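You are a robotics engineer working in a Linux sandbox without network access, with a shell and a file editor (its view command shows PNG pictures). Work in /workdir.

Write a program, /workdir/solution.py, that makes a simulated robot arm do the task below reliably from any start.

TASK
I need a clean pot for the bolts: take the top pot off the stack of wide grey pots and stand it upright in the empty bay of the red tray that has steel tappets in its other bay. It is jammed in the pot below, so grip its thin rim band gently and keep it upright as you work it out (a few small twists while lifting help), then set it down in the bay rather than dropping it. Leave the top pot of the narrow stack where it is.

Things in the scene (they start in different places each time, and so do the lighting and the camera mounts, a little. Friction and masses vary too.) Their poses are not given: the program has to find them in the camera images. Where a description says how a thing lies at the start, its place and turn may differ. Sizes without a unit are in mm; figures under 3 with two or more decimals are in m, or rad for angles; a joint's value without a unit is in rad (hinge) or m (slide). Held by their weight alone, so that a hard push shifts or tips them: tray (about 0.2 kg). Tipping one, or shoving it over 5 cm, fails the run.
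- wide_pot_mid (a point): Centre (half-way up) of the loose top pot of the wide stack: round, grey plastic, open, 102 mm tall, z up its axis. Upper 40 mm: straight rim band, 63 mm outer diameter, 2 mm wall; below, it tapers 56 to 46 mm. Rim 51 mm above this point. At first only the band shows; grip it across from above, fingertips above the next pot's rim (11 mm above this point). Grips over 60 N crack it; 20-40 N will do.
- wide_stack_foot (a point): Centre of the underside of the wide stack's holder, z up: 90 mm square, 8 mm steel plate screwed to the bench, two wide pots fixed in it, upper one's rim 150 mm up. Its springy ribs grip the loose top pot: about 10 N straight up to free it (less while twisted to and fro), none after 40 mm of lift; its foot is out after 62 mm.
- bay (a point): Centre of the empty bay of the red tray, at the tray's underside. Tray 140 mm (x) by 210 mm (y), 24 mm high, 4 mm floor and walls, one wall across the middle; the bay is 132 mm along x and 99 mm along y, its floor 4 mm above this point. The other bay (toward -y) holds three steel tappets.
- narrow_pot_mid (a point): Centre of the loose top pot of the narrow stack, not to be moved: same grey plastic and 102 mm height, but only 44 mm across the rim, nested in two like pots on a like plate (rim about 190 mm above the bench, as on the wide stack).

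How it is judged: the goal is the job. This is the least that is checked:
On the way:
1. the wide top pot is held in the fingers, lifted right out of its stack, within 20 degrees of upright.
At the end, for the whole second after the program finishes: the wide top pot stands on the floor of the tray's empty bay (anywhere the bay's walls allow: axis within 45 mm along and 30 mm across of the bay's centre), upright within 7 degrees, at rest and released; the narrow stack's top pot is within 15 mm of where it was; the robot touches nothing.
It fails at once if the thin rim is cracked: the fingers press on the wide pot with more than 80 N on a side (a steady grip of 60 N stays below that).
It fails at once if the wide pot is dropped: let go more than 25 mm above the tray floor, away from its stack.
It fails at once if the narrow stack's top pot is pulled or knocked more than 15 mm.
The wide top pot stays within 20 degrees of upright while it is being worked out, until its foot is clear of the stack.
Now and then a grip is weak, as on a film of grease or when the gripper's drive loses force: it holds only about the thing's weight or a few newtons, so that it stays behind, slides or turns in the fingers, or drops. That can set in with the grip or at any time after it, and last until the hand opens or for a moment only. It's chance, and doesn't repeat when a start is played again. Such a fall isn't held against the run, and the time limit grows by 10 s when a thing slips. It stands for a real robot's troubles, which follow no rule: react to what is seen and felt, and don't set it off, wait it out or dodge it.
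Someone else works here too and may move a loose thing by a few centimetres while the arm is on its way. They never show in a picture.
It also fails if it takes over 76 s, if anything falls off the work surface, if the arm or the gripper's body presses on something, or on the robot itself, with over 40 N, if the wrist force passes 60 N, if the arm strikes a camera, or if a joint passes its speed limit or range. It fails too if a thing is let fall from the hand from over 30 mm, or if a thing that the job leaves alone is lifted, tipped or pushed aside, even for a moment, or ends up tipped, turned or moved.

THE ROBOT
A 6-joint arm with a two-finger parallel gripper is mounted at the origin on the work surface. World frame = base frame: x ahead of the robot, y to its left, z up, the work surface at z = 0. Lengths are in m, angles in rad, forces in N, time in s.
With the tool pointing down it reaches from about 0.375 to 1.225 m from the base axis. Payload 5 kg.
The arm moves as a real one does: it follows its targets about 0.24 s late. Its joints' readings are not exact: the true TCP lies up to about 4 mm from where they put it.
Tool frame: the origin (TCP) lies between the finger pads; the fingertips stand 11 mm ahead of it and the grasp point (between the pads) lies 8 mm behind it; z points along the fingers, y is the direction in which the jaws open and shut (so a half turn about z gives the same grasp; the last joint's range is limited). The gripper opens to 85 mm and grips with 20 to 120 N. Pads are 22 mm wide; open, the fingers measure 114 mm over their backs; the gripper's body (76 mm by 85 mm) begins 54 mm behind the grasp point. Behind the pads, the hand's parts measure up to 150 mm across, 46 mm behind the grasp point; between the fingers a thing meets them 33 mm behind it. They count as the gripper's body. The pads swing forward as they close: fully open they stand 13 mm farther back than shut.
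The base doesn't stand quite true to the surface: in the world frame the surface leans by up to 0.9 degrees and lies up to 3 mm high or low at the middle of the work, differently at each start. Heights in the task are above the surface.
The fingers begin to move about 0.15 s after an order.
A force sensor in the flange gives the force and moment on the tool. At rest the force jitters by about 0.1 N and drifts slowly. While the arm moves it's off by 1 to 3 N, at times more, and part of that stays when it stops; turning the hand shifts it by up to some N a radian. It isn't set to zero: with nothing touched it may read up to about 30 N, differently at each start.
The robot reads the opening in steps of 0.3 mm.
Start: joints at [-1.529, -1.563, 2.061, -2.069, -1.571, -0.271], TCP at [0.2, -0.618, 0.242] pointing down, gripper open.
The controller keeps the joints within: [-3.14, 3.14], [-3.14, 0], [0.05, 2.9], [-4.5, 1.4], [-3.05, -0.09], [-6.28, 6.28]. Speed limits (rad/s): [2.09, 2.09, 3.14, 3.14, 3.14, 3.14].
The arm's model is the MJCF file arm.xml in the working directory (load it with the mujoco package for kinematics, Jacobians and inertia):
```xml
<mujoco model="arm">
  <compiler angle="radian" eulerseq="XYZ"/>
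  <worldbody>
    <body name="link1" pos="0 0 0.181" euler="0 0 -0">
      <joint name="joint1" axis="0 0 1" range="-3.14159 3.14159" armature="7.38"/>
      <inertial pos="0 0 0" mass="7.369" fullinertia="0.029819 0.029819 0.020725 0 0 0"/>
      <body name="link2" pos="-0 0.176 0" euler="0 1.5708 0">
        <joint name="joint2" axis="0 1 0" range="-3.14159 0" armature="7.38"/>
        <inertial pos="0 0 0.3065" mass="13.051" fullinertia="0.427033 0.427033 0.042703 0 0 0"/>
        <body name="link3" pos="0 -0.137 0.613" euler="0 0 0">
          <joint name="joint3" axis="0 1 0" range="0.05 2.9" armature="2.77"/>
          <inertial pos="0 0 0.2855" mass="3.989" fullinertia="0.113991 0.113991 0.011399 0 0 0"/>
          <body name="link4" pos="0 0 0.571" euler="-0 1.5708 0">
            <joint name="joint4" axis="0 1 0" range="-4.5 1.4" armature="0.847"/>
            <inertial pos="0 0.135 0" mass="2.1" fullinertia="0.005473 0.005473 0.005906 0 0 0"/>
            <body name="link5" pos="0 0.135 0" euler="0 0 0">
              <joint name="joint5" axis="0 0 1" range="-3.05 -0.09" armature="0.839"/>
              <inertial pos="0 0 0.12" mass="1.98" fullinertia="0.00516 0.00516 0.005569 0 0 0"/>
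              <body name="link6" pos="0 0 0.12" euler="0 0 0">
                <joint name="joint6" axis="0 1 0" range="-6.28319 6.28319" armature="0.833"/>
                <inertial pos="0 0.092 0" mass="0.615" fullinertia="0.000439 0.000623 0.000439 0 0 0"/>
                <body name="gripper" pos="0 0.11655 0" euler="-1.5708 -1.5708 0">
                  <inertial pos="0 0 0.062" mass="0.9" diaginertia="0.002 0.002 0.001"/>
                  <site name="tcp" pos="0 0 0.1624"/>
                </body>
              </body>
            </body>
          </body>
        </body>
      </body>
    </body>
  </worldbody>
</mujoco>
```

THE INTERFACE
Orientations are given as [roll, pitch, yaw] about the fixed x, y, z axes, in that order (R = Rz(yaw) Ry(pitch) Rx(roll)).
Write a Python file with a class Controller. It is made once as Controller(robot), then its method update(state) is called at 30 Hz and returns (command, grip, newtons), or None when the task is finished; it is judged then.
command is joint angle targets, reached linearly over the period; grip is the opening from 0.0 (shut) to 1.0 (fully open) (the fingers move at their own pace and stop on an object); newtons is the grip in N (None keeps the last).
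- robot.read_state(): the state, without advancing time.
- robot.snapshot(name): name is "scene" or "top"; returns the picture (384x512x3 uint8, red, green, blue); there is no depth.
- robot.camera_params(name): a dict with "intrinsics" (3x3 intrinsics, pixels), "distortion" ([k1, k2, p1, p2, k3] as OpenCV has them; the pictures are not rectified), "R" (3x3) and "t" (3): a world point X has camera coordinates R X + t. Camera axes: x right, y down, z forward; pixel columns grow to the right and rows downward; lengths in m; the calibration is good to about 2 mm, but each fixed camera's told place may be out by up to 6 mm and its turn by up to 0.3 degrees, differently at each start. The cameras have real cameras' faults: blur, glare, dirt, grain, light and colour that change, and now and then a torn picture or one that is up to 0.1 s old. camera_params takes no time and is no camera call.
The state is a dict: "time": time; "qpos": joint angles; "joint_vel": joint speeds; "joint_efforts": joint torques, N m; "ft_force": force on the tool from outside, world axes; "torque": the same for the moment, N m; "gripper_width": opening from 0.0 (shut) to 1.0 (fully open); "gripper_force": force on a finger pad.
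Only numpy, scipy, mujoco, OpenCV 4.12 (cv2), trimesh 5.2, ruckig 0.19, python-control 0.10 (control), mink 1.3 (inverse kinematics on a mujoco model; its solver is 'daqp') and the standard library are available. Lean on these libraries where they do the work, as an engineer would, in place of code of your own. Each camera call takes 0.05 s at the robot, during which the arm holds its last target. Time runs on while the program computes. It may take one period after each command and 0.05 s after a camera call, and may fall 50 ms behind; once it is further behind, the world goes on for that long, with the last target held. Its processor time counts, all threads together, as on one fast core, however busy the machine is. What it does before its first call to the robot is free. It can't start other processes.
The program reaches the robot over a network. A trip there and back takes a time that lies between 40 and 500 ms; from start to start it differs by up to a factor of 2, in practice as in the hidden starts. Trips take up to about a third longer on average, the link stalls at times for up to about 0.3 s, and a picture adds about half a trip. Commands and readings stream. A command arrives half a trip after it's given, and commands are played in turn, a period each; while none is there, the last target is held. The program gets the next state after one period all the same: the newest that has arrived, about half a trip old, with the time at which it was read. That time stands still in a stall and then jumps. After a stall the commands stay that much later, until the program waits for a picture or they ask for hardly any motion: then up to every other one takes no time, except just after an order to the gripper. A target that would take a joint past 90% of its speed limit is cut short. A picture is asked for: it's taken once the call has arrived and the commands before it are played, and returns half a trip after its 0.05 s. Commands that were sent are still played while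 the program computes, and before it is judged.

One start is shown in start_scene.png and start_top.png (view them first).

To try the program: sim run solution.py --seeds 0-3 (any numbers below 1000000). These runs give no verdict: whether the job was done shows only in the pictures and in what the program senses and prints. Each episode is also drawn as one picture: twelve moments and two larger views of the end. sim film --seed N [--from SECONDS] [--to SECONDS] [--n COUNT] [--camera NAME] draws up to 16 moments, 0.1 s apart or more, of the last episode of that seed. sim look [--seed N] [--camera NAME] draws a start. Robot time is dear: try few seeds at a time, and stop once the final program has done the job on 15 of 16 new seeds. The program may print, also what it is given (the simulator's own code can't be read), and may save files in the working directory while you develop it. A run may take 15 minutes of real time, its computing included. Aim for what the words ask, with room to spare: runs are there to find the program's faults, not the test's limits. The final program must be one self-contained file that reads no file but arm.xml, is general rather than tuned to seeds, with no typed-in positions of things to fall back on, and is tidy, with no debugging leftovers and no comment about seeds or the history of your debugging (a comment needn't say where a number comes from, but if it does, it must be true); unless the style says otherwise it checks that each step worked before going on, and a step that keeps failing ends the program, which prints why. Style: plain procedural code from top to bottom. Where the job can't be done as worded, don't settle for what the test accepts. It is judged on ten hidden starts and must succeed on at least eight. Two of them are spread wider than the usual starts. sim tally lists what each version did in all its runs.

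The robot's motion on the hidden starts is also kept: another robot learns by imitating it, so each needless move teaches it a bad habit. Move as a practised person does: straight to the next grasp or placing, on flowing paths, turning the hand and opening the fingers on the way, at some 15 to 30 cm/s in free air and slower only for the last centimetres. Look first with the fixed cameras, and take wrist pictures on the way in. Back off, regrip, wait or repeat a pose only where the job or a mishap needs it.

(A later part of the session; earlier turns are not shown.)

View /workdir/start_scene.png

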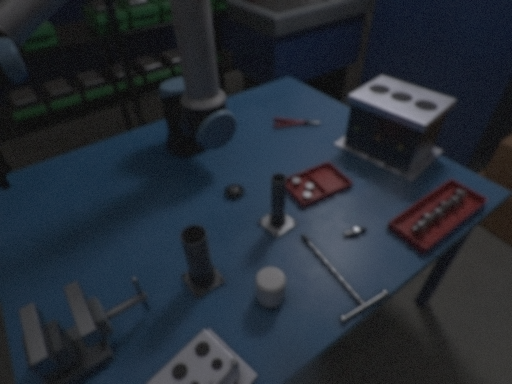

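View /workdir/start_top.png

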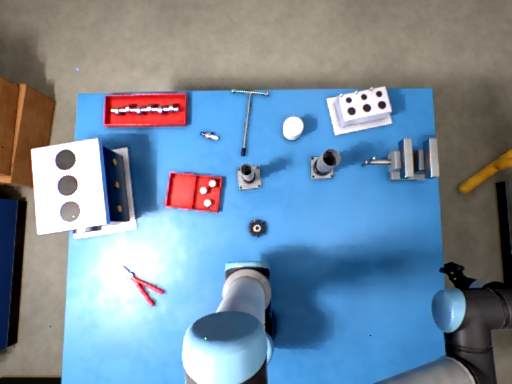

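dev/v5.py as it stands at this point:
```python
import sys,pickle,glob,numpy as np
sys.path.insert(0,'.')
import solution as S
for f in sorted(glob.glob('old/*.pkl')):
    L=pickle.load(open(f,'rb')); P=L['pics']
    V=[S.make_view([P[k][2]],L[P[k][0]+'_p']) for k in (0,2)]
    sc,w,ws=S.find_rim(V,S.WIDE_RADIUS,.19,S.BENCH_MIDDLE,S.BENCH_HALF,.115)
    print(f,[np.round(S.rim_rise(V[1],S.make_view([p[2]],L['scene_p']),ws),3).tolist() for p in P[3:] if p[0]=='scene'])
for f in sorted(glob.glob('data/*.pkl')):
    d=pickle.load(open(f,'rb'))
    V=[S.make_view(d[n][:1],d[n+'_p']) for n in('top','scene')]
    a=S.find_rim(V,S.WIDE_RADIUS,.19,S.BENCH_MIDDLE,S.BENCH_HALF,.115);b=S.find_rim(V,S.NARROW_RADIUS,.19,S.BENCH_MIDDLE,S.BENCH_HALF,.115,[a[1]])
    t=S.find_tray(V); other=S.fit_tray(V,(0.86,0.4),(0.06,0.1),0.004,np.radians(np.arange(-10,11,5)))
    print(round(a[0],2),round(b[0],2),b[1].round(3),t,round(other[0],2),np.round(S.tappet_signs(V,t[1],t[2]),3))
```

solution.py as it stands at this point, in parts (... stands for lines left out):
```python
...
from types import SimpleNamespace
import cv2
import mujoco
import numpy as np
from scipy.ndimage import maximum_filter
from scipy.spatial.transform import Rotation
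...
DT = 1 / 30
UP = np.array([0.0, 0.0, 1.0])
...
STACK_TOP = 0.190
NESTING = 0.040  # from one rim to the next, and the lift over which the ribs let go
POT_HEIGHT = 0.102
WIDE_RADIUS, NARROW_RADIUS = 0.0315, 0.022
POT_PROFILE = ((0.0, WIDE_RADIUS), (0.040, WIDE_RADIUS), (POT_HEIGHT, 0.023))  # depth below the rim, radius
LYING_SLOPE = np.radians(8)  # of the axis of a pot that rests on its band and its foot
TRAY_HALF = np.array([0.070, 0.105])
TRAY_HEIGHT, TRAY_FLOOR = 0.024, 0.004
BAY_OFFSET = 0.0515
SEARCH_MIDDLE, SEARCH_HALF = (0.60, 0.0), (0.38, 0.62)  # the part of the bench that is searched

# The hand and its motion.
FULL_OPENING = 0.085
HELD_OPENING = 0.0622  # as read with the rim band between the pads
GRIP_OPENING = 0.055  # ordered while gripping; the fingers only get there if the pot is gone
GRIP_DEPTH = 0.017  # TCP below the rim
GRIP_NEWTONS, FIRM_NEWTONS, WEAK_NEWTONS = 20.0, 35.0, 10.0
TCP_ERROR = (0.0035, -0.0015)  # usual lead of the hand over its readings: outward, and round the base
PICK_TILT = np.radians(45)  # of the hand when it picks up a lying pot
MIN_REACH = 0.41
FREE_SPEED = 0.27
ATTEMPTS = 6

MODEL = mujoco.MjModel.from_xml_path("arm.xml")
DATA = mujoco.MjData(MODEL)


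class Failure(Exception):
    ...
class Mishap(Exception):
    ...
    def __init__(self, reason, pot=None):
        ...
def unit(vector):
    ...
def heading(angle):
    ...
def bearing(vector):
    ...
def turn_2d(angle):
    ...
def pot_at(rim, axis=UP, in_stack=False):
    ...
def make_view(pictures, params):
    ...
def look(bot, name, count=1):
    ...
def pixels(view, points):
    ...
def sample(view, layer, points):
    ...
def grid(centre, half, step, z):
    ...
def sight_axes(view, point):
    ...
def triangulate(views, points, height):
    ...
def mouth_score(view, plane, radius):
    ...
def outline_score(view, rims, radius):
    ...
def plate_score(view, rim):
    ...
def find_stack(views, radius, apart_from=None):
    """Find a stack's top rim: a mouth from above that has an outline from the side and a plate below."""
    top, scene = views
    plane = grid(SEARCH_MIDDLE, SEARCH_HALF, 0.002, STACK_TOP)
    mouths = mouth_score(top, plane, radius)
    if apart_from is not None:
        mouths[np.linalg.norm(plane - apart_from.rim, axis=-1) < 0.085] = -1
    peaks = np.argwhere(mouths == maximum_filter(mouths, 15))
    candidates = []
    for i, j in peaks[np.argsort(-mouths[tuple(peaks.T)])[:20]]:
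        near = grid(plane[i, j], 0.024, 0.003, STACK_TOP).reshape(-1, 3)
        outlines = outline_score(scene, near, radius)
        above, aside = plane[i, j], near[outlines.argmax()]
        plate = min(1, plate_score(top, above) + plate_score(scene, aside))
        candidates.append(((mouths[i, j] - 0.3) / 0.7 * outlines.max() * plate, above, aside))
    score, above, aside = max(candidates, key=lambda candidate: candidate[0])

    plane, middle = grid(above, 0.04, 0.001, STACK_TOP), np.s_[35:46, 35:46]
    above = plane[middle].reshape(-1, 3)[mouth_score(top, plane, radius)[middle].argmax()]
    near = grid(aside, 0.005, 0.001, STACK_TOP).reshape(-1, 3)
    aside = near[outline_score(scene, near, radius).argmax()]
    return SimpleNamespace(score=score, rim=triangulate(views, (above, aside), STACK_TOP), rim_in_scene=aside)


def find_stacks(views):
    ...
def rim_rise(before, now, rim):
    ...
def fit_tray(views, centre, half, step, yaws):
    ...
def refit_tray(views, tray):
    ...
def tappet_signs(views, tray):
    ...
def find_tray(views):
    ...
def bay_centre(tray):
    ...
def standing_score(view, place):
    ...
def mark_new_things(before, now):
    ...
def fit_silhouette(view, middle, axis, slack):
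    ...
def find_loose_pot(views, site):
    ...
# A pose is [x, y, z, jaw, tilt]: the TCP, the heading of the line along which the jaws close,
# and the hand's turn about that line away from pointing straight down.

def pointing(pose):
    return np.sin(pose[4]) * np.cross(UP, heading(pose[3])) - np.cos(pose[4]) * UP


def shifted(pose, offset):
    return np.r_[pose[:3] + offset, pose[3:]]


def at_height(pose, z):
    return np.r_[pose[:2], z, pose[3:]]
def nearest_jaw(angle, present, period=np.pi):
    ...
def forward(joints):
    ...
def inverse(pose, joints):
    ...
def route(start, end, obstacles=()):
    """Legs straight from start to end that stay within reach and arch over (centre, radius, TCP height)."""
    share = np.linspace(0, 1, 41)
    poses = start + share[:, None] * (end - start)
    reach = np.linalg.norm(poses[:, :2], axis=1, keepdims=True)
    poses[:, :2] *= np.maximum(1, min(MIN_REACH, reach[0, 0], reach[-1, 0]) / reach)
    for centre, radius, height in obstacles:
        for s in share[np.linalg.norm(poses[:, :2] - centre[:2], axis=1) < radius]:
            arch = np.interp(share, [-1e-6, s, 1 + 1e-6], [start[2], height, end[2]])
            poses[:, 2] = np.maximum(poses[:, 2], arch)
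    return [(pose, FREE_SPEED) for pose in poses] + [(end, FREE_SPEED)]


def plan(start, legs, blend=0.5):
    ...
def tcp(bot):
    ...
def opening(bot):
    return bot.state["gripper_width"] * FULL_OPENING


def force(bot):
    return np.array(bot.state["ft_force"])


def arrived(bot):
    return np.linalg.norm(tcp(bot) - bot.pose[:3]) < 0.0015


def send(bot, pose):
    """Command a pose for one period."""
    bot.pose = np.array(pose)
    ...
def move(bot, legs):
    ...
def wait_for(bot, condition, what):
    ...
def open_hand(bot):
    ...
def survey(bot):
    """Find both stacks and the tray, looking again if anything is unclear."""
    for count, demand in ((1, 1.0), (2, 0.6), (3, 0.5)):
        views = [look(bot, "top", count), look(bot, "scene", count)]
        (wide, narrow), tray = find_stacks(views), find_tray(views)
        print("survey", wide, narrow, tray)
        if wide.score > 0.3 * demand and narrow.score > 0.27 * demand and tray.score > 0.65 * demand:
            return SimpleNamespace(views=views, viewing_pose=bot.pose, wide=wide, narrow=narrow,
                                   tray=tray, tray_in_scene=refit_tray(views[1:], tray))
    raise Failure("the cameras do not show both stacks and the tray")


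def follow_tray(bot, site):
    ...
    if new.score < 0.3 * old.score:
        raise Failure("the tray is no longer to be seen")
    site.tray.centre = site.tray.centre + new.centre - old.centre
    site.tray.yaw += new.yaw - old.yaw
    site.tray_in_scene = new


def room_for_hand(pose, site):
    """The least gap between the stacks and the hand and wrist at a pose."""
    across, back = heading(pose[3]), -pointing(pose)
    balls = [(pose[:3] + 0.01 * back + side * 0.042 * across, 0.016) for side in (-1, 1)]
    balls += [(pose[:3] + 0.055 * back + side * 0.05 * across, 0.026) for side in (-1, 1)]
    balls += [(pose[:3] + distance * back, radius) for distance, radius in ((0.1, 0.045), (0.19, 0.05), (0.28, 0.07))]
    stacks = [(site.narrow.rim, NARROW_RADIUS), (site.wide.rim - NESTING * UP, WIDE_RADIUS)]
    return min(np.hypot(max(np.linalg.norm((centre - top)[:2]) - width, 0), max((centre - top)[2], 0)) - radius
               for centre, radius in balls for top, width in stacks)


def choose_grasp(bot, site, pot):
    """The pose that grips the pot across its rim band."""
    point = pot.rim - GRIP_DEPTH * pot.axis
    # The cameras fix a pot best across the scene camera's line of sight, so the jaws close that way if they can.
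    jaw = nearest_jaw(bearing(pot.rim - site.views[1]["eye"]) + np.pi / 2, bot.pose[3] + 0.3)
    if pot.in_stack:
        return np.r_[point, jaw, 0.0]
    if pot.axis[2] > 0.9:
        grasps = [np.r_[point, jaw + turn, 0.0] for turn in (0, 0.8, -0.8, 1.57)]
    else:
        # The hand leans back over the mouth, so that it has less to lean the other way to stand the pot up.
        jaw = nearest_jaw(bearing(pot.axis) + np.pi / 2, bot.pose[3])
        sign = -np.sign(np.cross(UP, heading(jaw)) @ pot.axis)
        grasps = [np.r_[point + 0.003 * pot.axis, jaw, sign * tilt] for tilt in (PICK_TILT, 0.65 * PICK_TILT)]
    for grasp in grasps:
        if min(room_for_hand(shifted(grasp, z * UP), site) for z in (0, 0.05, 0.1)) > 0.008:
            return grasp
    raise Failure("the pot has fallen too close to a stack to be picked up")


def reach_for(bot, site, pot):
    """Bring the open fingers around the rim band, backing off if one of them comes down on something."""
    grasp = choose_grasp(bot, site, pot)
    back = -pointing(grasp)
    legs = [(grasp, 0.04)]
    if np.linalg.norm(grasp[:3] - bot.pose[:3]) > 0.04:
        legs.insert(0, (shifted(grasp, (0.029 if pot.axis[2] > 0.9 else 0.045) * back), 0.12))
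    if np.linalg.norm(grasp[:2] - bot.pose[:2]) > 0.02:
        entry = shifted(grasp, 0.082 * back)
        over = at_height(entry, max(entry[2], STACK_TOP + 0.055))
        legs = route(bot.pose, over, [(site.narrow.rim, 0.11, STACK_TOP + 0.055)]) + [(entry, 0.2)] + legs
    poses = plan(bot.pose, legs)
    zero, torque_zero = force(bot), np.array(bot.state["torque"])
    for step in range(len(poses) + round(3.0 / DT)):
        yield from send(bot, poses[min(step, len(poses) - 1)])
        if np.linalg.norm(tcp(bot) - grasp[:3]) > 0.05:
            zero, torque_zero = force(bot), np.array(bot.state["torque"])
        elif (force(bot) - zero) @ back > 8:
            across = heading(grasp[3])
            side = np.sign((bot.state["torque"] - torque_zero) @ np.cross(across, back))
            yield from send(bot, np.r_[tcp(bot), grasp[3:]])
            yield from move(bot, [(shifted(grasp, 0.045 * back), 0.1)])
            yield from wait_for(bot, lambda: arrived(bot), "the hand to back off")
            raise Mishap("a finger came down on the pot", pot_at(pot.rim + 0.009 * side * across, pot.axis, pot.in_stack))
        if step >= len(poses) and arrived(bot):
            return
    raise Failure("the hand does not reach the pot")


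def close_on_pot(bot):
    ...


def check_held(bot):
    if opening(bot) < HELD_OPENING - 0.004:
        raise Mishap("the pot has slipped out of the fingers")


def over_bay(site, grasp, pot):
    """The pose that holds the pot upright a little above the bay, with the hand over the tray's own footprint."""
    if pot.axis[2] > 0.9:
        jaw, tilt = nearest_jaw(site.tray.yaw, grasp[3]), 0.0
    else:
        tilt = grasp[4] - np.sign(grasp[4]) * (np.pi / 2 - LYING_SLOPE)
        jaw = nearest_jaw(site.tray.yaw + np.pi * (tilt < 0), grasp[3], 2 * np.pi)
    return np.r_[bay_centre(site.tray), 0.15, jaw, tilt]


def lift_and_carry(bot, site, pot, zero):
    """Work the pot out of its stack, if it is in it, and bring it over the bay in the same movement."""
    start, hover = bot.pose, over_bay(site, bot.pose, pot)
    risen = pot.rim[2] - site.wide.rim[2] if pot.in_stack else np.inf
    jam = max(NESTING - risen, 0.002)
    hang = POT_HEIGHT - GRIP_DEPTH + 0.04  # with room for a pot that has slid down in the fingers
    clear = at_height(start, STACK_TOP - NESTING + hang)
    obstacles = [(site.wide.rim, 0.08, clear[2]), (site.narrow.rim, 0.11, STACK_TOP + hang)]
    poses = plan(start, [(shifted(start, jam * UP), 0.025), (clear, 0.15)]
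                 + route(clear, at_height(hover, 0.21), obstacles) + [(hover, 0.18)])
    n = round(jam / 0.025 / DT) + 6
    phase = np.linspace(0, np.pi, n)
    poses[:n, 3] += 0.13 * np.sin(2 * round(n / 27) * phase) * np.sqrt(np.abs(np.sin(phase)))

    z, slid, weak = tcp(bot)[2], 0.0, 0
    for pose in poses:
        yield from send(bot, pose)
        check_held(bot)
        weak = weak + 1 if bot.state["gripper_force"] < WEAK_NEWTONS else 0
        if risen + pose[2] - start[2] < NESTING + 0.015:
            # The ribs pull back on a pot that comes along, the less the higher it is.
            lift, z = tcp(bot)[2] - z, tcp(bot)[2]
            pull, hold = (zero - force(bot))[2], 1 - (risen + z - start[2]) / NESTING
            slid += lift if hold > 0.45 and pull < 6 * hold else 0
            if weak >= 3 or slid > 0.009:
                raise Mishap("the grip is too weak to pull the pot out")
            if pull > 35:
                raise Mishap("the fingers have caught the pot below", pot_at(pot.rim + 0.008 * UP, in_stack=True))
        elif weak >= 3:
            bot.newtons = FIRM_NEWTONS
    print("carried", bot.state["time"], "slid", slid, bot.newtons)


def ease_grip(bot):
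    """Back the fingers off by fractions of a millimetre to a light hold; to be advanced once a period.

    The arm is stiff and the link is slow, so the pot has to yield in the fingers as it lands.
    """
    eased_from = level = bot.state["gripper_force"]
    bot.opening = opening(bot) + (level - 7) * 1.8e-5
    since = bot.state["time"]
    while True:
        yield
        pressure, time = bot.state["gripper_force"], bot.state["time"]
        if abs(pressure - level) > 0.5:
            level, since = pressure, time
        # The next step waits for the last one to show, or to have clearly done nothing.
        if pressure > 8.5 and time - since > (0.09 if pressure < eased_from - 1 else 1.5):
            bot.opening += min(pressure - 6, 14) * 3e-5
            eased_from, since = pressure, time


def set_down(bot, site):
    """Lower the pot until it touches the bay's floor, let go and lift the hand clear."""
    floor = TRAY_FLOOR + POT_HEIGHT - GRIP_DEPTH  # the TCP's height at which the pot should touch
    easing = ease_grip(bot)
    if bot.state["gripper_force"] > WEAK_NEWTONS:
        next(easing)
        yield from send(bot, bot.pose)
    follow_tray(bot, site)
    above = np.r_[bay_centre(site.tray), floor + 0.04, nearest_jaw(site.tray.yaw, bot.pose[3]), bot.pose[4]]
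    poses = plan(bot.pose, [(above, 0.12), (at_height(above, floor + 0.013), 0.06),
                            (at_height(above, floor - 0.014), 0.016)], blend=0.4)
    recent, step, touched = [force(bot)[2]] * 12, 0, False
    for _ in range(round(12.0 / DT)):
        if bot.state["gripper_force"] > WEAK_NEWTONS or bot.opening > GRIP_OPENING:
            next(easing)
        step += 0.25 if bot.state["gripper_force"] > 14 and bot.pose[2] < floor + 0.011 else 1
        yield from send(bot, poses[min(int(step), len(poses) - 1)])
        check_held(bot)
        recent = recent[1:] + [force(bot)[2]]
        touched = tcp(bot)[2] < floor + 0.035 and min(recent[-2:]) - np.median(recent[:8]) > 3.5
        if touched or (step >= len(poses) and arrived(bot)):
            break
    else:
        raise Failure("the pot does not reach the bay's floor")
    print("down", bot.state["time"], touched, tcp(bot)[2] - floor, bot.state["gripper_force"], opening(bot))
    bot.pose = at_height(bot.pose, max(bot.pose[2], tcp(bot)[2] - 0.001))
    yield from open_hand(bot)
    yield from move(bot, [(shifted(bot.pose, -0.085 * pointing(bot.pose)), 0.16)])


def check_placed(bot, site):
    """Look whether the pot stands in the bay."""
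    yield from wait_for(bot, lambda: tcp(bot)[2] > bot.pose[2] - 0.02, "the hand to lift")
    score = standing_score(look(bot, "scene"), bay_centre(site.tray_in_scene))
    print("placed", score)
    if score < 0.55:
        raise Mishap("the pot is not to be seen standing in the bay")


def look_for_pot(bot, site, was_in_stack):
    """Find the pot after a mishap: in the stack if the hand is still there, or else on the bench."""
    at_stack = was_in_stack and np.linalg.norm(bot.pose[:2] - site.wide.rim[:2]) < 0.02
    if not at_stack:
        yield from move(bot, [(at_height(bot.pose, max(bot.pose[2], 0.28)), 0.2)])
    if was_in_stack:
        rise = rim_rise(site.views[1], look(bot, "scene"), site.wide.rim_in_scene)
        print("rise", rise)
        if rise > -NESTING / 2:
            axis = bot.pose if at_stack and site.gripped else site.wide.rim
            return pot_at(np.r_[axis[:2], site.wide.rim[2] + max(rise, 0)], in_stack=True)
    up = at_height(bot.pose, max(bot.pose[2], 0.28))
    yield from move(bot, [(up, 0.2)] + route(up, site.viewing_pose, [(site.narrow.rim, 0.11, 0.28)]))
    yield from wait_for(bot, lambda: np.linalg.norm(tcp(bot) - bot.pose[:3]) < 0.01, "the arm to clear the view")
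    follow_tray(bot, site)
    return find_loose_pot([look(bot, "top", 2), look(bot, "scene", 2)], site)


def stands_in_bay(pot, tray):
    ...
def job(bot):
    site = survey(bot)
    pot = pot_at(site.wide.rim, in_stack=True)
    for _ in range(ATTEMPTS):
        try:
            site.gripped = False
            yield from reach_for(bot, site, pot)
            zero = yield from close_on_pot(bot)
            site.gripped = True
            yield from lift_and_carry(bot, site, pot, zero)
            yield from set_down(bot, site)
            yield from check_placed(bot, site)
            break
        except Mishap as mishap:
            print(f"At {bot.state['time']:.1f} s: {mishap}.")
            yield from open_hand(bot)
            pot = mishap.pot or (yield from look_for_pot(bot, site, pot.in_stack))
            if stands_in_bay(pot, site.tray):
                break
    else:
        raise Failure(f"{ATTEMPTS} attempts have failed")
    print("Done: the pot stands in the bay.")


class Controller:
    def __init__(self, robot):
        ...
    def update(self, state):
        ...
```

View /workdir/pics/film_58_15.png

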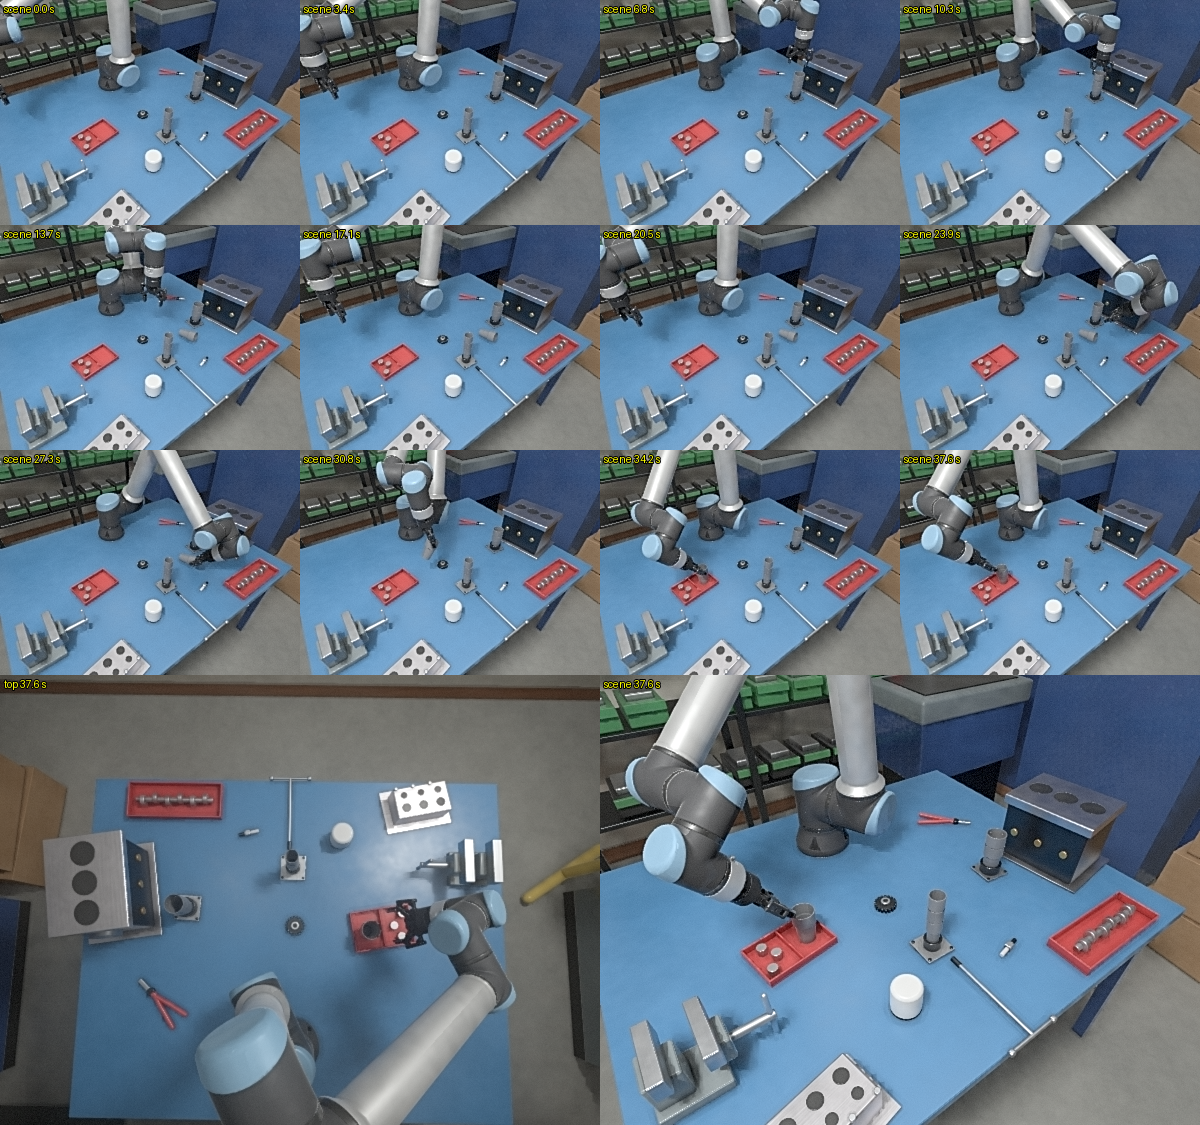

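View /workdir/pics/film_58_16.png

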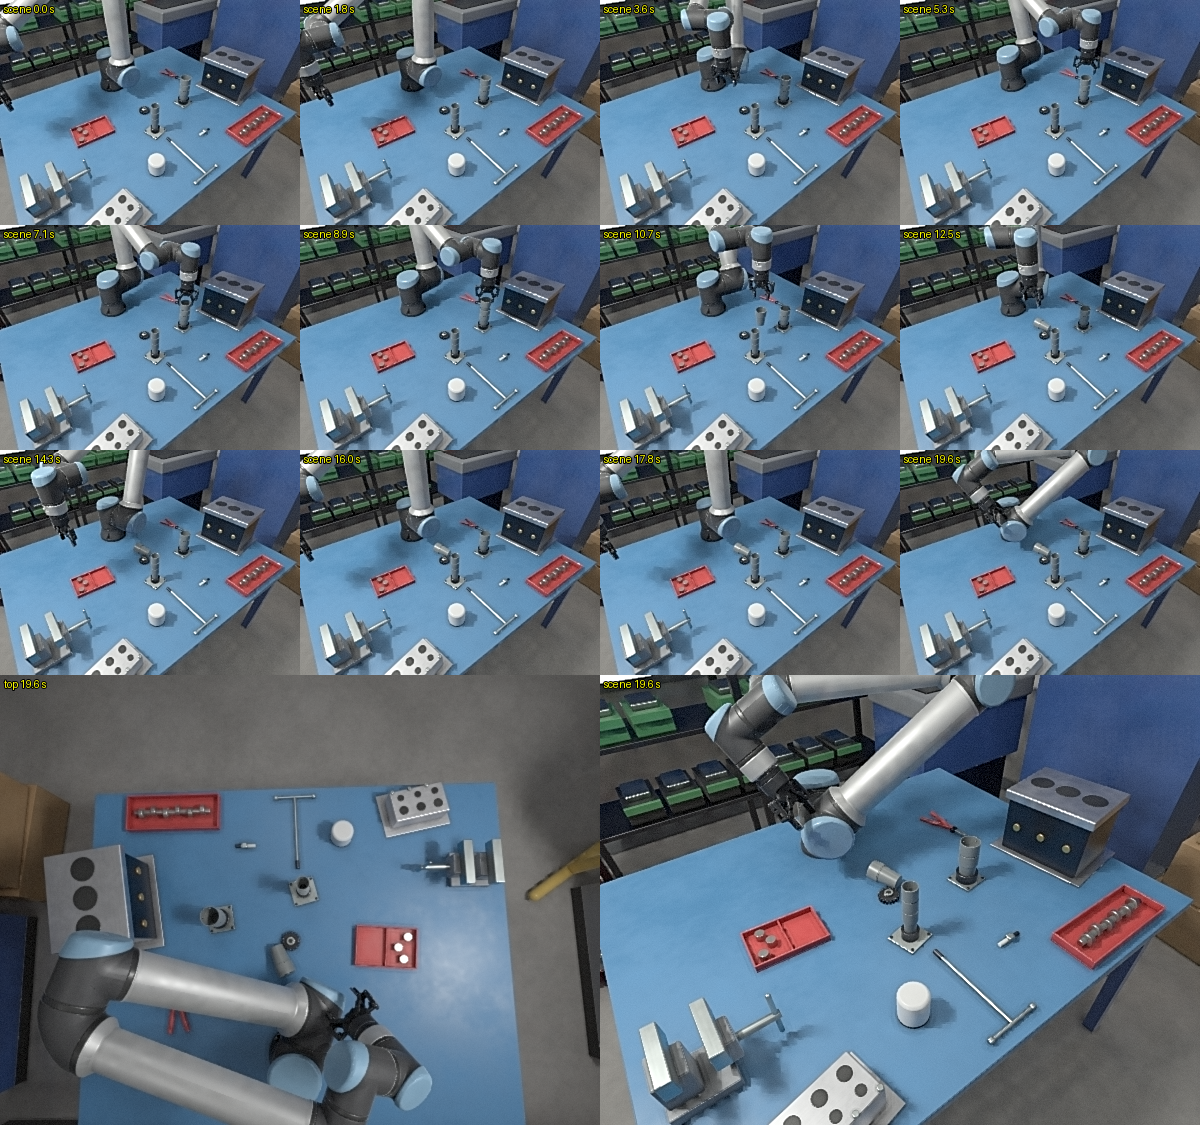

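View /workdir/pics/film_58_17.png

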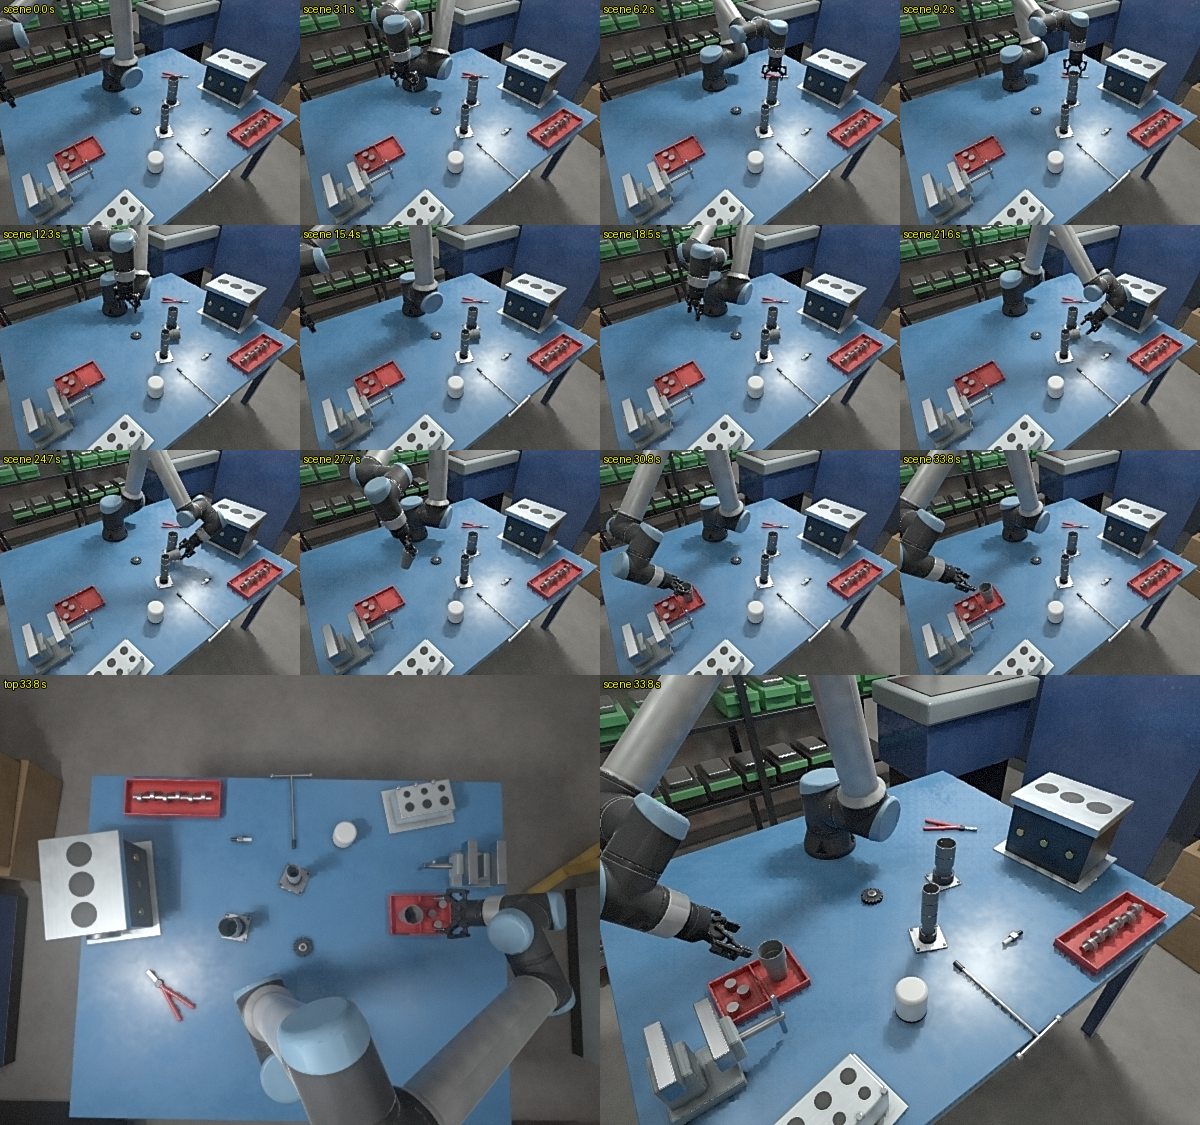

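```bash
cd /workdir; mkdir -p drops; mv logs/* drops; python - <<'E'
s=open('solution.py').read()
def rep(a,b):
    global s
    assert s.count(a)==1,a
    s=s.replace(a,b)
rep('''MIN_REACH = 0.41
''','''WRIST_BACK = 0.279  # from the TCP to the wrist's last bend
MIN_REACH, PATH_REACH = 0.35, 0.41  # from the base axis: the least allowed, and the least kept on the way
''')
rep('''def shifted(''','''def wrist(pose):
    return pose[:3] - WRIST_BACK * pointing(pose)


def shifted(''')
rep('''    reach = np.linalg.norm(poses[:, :2], axis=1, keepdims=True)
    poses[:, :2] *= np.maximum(1, min(MIN_REACH, reach[0, 0], reach[-1, 0]) / reach)
''','''    wrists = np.array([wrist(pose)[:2] for pose in poses])
    reach = np.linalg.norm(wrists, axis=1)
    poses[:, :2] += unit(wrists) * np.maximum(0, min(PATH_REACH, reach[0], reach[-1]) - reach)[:, None]
''')
a=s.index("def room_for_hand");b=s.index("def choose_grasp")
s=s[:a]+'''def has_room(pose, site):
    """Whether the hand can come down to a pose without nearing the stacks or the robot's own base."""
    if min(np.linalg.norm(pose[:2]), np.linalg.norm((wrist(pose) - 0.082 * pointing(pose))[:2])) < MIN_REACH:
        return False
    across, back = heading(pose[3]), -pointing(pose)
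    balls = [(0.01 * back + side * 0.042 * across, 0.016) for side in (-1, 1)]
    balls += [(0.055 * back + side * 0.05 * across, 0.026) for side in (-1, 1)]
    balls += [(0.1 * back, 0.045), (0.19 * back, 0.05), (WRIST_BACK * back, 0.07)]
    for top, width in ((site.narrow.rim, NARROW_RADIUS), (site.wide.rim - NESTING * UP, WIDE_RADIUS)):
        for offset, radius in balls:
            for centre in (pose[:3] + offset - top, pose[:3] + offset - top + 0.082 * back):
                if np.hypot(max(np.linalg.norm(centre[:2]) - width, 0), max(centre[2], 0)) < radius + 0.008:
                    return False
    return True


'''+s[b:]
rep('''        if min(room_for_hand(shifted(grasp, z * UP), site) for z in (0, 0.05, 0.1)) > 0.008:
            return grasp
    raise Failure("the pot has fallen too close to a stack to be picked up")''','''        if has_room(grasp, site):
            return grasp
    raise Failure("the pot has fallen where the hand has no room to pick it up")''')
a=s.index("def over_bay");b=s.index("def lift_and_carry")
s=s[:a]+'''def over_bay(site, grasp, pot):
    """The pose that holds the pot upright a little above the bay."""
    place = np.r_[bay_centre(site.tray), LANDING_HEIGHT]
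    if pot.axis[2] > 0.9:
        # With its jaws along the bay, the whole hand stays over the tray.
        return np.r_[place + 0.06 * UP, nearest_jaw(site.tray.yaw, grasp[3]), 0.0]
    tilt = grasp[4] - np.sign(grasp[4]) * (np.pi / 2 - LYING_SLOPE)
    for turn in np.radians([0, 45, -45, 90, -90]):  # for choice, the hand leans over the tappets' bay
        jaw = nearest_jaw(site.tray.yaw + np.pi * (tilt < 0) + turn, grasp[3], 2 * np.pi)
        if has_room(np.r_[place, jaw, tilt], site):
            return np.r_[place + 0.06 * UP, jaw, tilt]
    raise Failure("the hand has no room to stand the pot up in the bay")


'''+s[b:]
rep('''GRIP_NEWTONS, FIRM''','''LANDING_HEIGHT = TRAY_FLOOR + POT_HEIGHT - GRIP_DEPTH  # of the TCP when the pot stands in the bay
GRIP_NEWTONS, FIRM''')
a=s.index("    floor = TRAY_FLOOR + POT_HEIGHT - GRIP_DEPTH  #");b=s.index("    poses = plan(bot.pose, [(above")
s=s[:a]+'''    easing = ease_grip(bot)
    next(easing)
    yield from send(bot, bot.pose)
    follow_tray(bot, site)
    floor = LANDING_HEIGHT
    above = np.r_[bay_centre(site.tray), floor + 0.04, bot.pose[3:]]
'''+s[b:]
rep('''        if bot.state["gripper_force"] > WEAK_NEWTONS or bot.opening > GRIP_OPENING:
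            next(easing)
''','''        next(easing)
''')
rep('''    eased_from = level =''','''    while bot.state["gripper_force"] < WEAK_NEWTONS:
        yield
    eased_from = level =''')
rep("else 1.5)","else 3.0)")
rep('''pot_at(pot.rim + 0.008 * UP, in_stack=True))''','''pot_at(np.r_[start[:2], pot.rim[2] + 0.008], in_stack=True))''')
rep('''            axis = bot.pose if at_stack and site.gripped else site.wide.rim
            return pot_at(np.r_[axis[:2], site.wide.rim[2] + max(rise, 0)], in_stack=True)''','''            return pot_at(site.wide.rim + max(rise, 0) * UP, in_stack=True)''')
rep('''            site.gripped = False
''','')
rep('''            site.gripped = True
''','''            if pot.in_stack:
                site.wide.rim = np.r_[bot.pose[:2], site.wide.rim[2]]  # touch places it better than the cameras
''')
rep('''        if step >= len(poses) and arrived(bot):
            return
''','''        if step >= len(poses) and arrived(bot, 0.004):
            return
''')
rep('''def arrived(bot):
    return np.linalg.norm(tcp(bot) - bot.pose[:3]) < 0.0015''','''def arrived(bot, tolerance=0.0015):
    return np.linalg.norm(tcp(bot) - bot.pose[:3]) < tolerance''')
rep("np.linalg.norm(tcp(bot) - bot.pose[:3]) < 0.01,","arrived(bot, 0.01),")
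rep("tcp(bot)[2] > bot.pose[2] - 0.02,","arrived(bot, 0.02),")
rep('''    return SimpleNamespace(score=score, rim=''','''    if abs((above - aside) @ sight_axes(scene, aside)[0]) > 0.018:
        score *= 0.3  # the cameras disagree by more than their calibration explains
    return SimpleNamespace(score=score, rim=''')
rep('''        if wide.score > 0.3 * demand and narrow.score > 0.27 * demand and tray.score > 0.65 * demand:''',
'''        if (min(wide.score, narrow.score) > 0.22 * demand and wide.score + narrow.score > 0.7 * demand
                and tray.score > 0.6 * demand):''')
open('solution.py','w').write(s)
E
cat > dev/v9.py <<'E'
import sys,pickle,glob,numpy as np,cv2
sys.path.insert(0,'.')
import solution as S
bad=[];n=0
def chk(a,b,f):
    global n;n+=1
    g=lambda x:cv2.GaussianBlur(x[...,1].astype('f4'),(0,0),1.5)
    a,b=g(a),g(b); w=np.hanning(512)[None].astype('f4')
    sh=[cv2.phaseCorrelate((a[r:r+32]-a[r:r+32].mean())*w,(b[r:r+32]-b[r:r+32].mean())*w)[0][0] for r in range(0,384,32)]
    if (np.abs(sh)>1).sum()>=1: print(f,np.round(sh,1))
for f in sorted(glob.glob('data/*.pkl'))[:12]:
    d=pickle.load(open(f,'rb'))
    for c in('top','scene'):
        for k in (1,2): chk(d[c][0],d[c][k],f)
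for f in sorted(glob.glob('old/*.pkl')+glob.glob('drops/*.pkl')):
    P=[p[2] for p in pickle.load(open(f,'rb'))['pics'] if p[0]=='scene']
    for p in P[1:]: chk(P[0],p,f)
print(n)
for f in sorted(glob.glob('data/*.pkl')):
    d=pickle.load(open(f,'rb')); V=[S.make_view(d[c][:1],d[c+'_p']) for c in('top','scene')]
    w,nr=S.find_stacks(V);t=S.find_tray(V);print('%.2f %.2f %.2f'%(w.score,nr.score,t.score),w.rim[:2].round(2),nr.rim[:2].round(2),round(t.yaw,2),end=' | ')
E
python dev/v9.py
```

```text
data/c01_1147.pkl [ 1.1 -3.6  0.   0.1 -0.   0.1  0.   0.2  0.  -0.1 -0.  -0. ]
data/c06_2288.pkl [ 1.3 -0.7  0.6  0.5  0.5  0.  -0.   0.2 -0.  -0.1  0.6  0.5]
data/c06_2288.pkl [ 0.7 -0.2  0.1 -1.5  0.  -0.7 -0.5 -0.5 -0.6 -0.6  0.  -0.4]
data/c07_2283.pkl [-1.9  0.5  0.2 -0.1 -0.1  0.   0.   0.1 -0.1  0.  -0.  -0.1]
data/c08_3333.pkl [-7.  53.9  0.  -0.   0.  -0.1 -0.1 -0.  -0.1  0.1 -0.  -0. ]
data/c08_3333.pkl [-4.4 -0.9  0.3  0.1  0.   0.   0.1 -0.1 -0.1 -0.  -0.  -0.2]
data/c09_3321.pkl [-0.1  1.1  0.   0.   0.  -0.  -0.  -0.   0.   0.  -0.   0. ]
data/c11_3431.pkl [ 1.5 -0.1  0.1  0.1 -0.1 -0.2  0.2 -0.   0.   0.5  1.1 -0.2]
data/c11_3431.pkl [ 1.9  0.  -0.  -0.  -0.1 -0.   0.   0.2  0.  -0.   0.1 -0.1]
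drops/218765_27797.pkl [  5.   37.5 -76.8  -0.6  -0.1  -0.1  -0.3   0.5   0.   -0.   -0.   -0.1]
drops/218765_27799.pkl [18.4 57.4 12.5 -2.4 -0.  -0.6  0.6 -0.1  0.4  0.1 -0.1  0. ]
drops/218765_27799.pkl [ 0.3  1.7 -0.7 -0.2  0.2 -0.6 -0.1  0.5 -0.1  0.1 -0.1  0. ]
drops/218765_27799.pkl [-58.6 -51.   -3.4  23.9  -0.   -0.8  -0.6   0.5   0.3  -0.   -0.1   0.1]
drops/218765_27799.pkl [44.  35.2 -4.6 31.2  0.2  0.1 -0.1 -0.1  0.   0.7  0.4  0.1]
drops/218765_27800.pkl [ 18.6 -67.3   1.1  -0.4  -0.3   0.3  -0.1  -0.1   0.    0.   -0.   -0.4]
drops/218765_27801.pkl [ 0.5  0.7 21.1  0.1 -0.   0.1  0.1 -0.1 -0.1 -0.   0.   0. ]
drops/218765_27801.pkl [-1.6  0.4 11.   0.2 -0.1  0.  -0.1 -0.  -0.   0.   0.   0. ]
old/217451_4711.pkl [ 1.2 58.1  3.5 -0.   0.1  0.2  0.  -0.1 -0.   0.1 -0.   0. ]
old/217451_4711.pkl [-4.000e+01  6.630e+01 -1.127e+02 -7.000e-01 -4.000e-01  1.000e-01
 -1.000e-01 -1.000e-01 -0.000e+00 -0.000e+00 -0.000e+00  1.000e-01]
old/217451_4711.pkl [-0.6 24.4  0.   0.   0.4  0.1 -0.  -0.  -0.  -0.1  0.1 -0. ]
old/217451_4712.pkl [22.1 85.6 -2.7 -0.2  0.3  0.  -0.1  0.  -0.1  0.5  0.  -0.4]
old/217451_4712.pkl [ 14.7  29.9  11.1  -0.  -24.8   0.1  -0.1   0.1  -0.1  -0.1   0.1   0. ]
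old/217451_4712.pkl [ 1.4 -0.8 -0.6 -0.4  0.3 -0.  -0.1 -0.1  0.3  0.   0.1 -0. ]
old/217451_4712.pkl [51.  34.2 -1.4 -0.2 -0.1 -0.2 -0.1 -0.  -0.   0.1  0.1 -0.1]
old/217451_4713.pkl [-7.000e-01  6.870e+01 -2.000e-01  1.436e+02 -5.000e-01  0.000e+00
  1.000e-01 -0.000e+00  2.000e-01 -1.000e-01  0.000e+00  0.000e+00]
old/217451_4713.pkl [-73.8  33.6   0.1 -13.6   0.3   0.   -0.   -0.    0.   -0.1  -0.    0. ]
old/217451_4713.pkl [-17.3  -9.4  92.8  50.6 -79.9  -0.2  -0.    0.   -0.   -0.3   0.   -0. ]
old/217666_8099.pkl [ 19.   18.4  31.8 -55.4  -0.6  -0.1   0.1   0.1   0.1   0.1  -0.   -0.1]
old/217666_8099.pkl [ 12.7  -0.2  52.9 -44.1   0.3  -0.1  -0.    0.1   0.1  -0.    0.    0. ]
old/217666_8099.pkl [12.9 -0.6 47.6 -0.   0.1 -0.1 -0.   0.   0.1  0.   0.   0.1]
old/217666_8100.pkl [ 1.6 24.5  0.2 -0.1 -0.4 -0.1 -0.   0.1 -0.1  0.5  0.   0. ]
old/217666_8100.pkl [ 1.100e+00  7.200e+01  1.281e+02  2.000e-01  2.000e-01  4.000e-01
  1.000e-01  0.000e+00 -1.000e-01 -1.000e-01  0.000e+00 -0.000e+00]
old/217666_8100.pkl [ 0.2 33.5 31.   0.5  1.5 -0.6 -0.  -0.1 -0.2 -0.1 -0.   0. ]
old/217666_8102.pkl [-16.4   1.1   0.5   0.9   0.2   0.1  -0.1   0.    0.4  -0.   -0.1  -0. ]
old/217666_8102.pkl [  0.1 -77.8   1.7   0.   -0.1  -0.6   0.1   0.4   0.    0.1   0.1  -0. ]
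old/217666_8102.pkl [ 2.2 39.7  0.8 -0.6  0.   0.4  0.3 -0.  -0.  -0.   0.4 -0. ]
old/217666_8104.pkl [ 0.000e+00 -4.000e-01  1.831e+02  1.000e-01  1.000e-01 -5.000e-01
 -2.000e-01 -0.000e+00  1.000e-01  0.000e+00  0.000e+00 -0.000e+00]
old/217666_8104.pkl [ -0.6  -1.2   0.  -26.6   0.1   0.5   0.1  -0.    0.1  -0.2  -0.1  -0.1]
old/217666_8104.pkl [ -0.6  -0.6  35.7 -94.4   7.2   0.1   0.6  -0.    0.    0.2   0.   -0. ]
old/217875_12454.pkl [-12.    2.8  28.6  -0.6   0.2   0.1  -0.6   0.6  -0.1   0.    0.1  -0.1]
old/217875_12454.pkl [-9.100e+00 -3.240e+01  2.870e+01  1.665e+02  2.000e-01  0.000e+00
  0.000e+00  0.000e+00  0.000e+00  1.000e-01  4.000e-01 -0.000e+00]
old/217875_12454.pkl [ 5.400e+01  5.450e+01  1.417e+02 -8.700e+00  1.000e-01  7.000e-01
 -6.000e-01  1.000e-01  5.000e-01 -5.000e-01 -6.000e-01 -1.000e-01]
old/218062_13564.pkl [  9.3 -49.8   0.4   0.6   0.5   0.5   0.   -0.   -0.    0.    0.   -0. ]
old/218062_13564.pkl [ -7.  -49.6   0.1   0.7   0.   -0.    0.1   0.1  -0.1  -0.1  -0.    0.1]
old/218062_13567.pkl [ -0.  -62.8  72.1 -13.9   1.5  -0.2   0.4   0.4   0.    0.   -0.    0. ]
old/218062_13567.pkl [ 9.000e-01 -1.076e+02 -2.100e+00 -5.090e+01  6.000e-01  8.000e-01
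  5.000e-01  4.000e-01 -1.000e-01  0.000e+00 -0.000e+00 -0.000e+00]
old/218062_13568.pkl [ 0.  24.9 20.7 -0.   0.3 -0.1  0.2  0.  -0.   0.1  0.1 -0. ]
old/218062_13568.pkl [ 0.6 26.4 19.7  0.3  0.1 -0.   0.2  0.1  0.   0.   0.   0.1]
old/218062_13570.pkl [58.3 36.5 24.4 -0.1  0.2  0.1 -0.  -0.  -0.   0.  -0.2  0. ]
old/218062_13570.pkl [  0.  -12.5  25.3   0.1  -0.   -0.1  -0.   -0.1  -0.    0.   -0.    0. ]
old/218085_13770.pkl [ -0.6  27.8  67.1   1.1 -13.2 -47.4  -0.1  -0.6   0.1   0.   -0.   -0. ]
old/218085_13770.pkl [ 29.1  28.1  -2.    7.5   7.8 -47.9  -0.   -0.6   0.   -0.    0.    0.1]
old/218090_14008.pkl [-36.4 -35.4  27.3   0.1  -0.4   0.1  -0.    0.   -0.   -0.   -0.   -0. ]
old/218090_14008.pkl [  2.7 -36.   27.5   0.6  -0.1   0.2  -0.3  -0.    0.1  -0.1  -0.1   0. ]
old/218326_20645.pkl [34.2 64.9 50.  -0.5 -0.7 -0.5 -0.4  0.2  0.2  0.1 -0.1  0. ]
old/218326_20645.pkl [11.7 13.6 32.1  0.1 -0.6 -0.1 -0.1 -0.1 -0.   0.  -0.1 -0.3]
old/218326_20648.pkl [ 17.8  42.9 -95.8   5.8  -0.7   0.7  -0.1   0.5  -0.4   0.   -0.5  -0.4]
old/218326_20648.pkl [  0.3  45.9  25.3  15.2 -53.3  -0.1   0.6   0.6  -0.    0.    0.   -0.1]
old/218326_20650.pkl [-0.1  1.2  8.6  0.9 -0.   0.1 -0.1 -0.  -0.   0.3  0.   0. ]
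old/218326_20651.pkl [  6.4 -40.5  -2.6   0.1  -0.1   0.1  -0.1  -0.1   0.    0.   -0.1  -0. ]
old/218326_20651.pkl [ 6.560e+01 -7.700e+00  1.058e+02 -3.000e-01 -7.000e-01  0.000e+00
 -0.000e+00 -0.000e+00  1.000e-01 -0.000e+00 -0.000e+00  0.000e+00]
old/218358_21599.pkl [27.9  9.5 22.2  0.7 -0.4  0.4  0.  -0.  -0.   0.1 -0.   0. ]
old/218358_21599.pkl [-16.7  40.7  -0.1  -0.1  94.6   0.2   0.1  -0.    0.    0.   -0.    0.1]
old/218361_21697.pkl [  0.9 -79.8  17.   -0.5 -28.4  -0.1  -0.   -0.6  -0.    0.   -0.    0. ]
old/218361_21697.pkl [ 7.8000e+00 -1.8351e+03  1.8600e+01 -0.0000e+00  4.3800e+01  1.0000e-01
  1.0000e-01  0.0000e+00  5.0000e-01 -5.0000e-01  1.0000e-01  0.0000e+00]
old/218362_21793.pkl [-3.700e+00 -8.790e+01  2.440e+01  1.178e+02  3.260e+01 -1.200e+00
 -1.400e+00  7.000e-01 -5.000e-01  1.000e-01 -6.000e-01  0.000e+00]
old/218362_21793.pkl [ 26.3 -92.3  26.5  30.7  69.3   1.8  -0.4  -2.5   0.6  -0.6   0.7   0.1]
133
0.62 0.70 0.85 [ 0.55 -0.4 ] [ 0.58 -0.05] 0.03 | 0.35 0.67 0.86 [0.62 0.33] [ 0.44 -0.25] -0.19 | 0.52 0.48 0.81 [ 0.58 -0.24] [0.58 0.04] 0.23 | 0.65 0.60 0.76 [0.45 0.32] [ 0.57 -0.  ] -0.23 | 0.59 0.67 0.92 [0.59 0.13] [0.44 0.23] -0.1 | 0.86 0.63 0.78 [ 0.53 -0.35] [0.48 0.29] 0.17 | 0.55 0.63 0.83 [0.42 0.24] [0.61 0.04] -0.13 | 0.66 0.37 0.88 [0.53 0.07] [0.56 0.33] -0.07 | 0.57 0.73 0.80 [0.58 0.23] [ 0.62 -0.  ] 0.13 | 0.65 0.38 0.92 [ 0.37 -0.25] [0.54 0.3 ] 0.13 | 0.48 0.76 0.90 [0.58 0.31] [ 0.63 -0.02] -0.17 | 0.55 0.28 0.74 [ 0.5  -0.31] [0.42 0.35] -0.23 | 0.55 0.46 0.85 [ 0.51 -0.04] [0.59 0.3 ] -0.23 | 0.67 0.59 0.77 [ 0.52 -0.24] [ 0.53 -0.  ] -0.1 | 0.64 0.66 0.82 [0.48 0.1 ] [0.5  0.25] 0.17 | 0.56 0.50 0.94 [ 0.45 -0.34] [0.49 0.19] -0.03 | 0.67 0.67 0.93 [ 0.63 -0.04] [0.57 0.22] 0.0 | 0.73 0.61 0.90 [ 0.62 -0.22] [0.49 0.24] 0.07 | 0.53 0.67 0.89 [0.48 0.24] [ 0.59 -0.01] 0.13 | 0.50 0.54 0.69 [0.58 0.1 ] [ 0.49 -0.32] 0.0 | 0.57 0.52 0.88 [0.49 0.17] [0.58 0.  ] -0.07 | 0.58 0.44 0.80 [0.59 0.05] [0.45 0.32] 0.0 |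 0.50 0.56 0.85 [0.49 0.01] [0.5  0.25] 0.07 | 0.64 0.54 0.70 [ 0.66 -0.06] [0.53 0.24] -0.07 | 0.57 0.51 0.82 [ 0.39 -0.19] [0.4  0.34] -0.23 | 0.55 0.58 0.79 [ 0.34 -0.39] [ 0.56 -0.02] 0.17 | 0.70 0.70 0.88 [ 0.67 -0.11] [ 0.55 -0.35] 0.1 | 0.86 0.61 0.75 [ 0.5  -0.27] [ 0.55 -0.02] 0.03 | 0.61 0.74 0.91 [0.37 0.28] [0.52 0.01] 0.23 | 0.54 0.53 0.92 [ 0.46 -0.36] [0.38 0.35] 0.23 | 0.42 0.31 0.80 [ 0.52 -0.12] [0.51 0.03] -0.23 | 0.43 0.60 0.84 [0.4  0.36] [ 0.44 -0.3 ] -0.07 |
```

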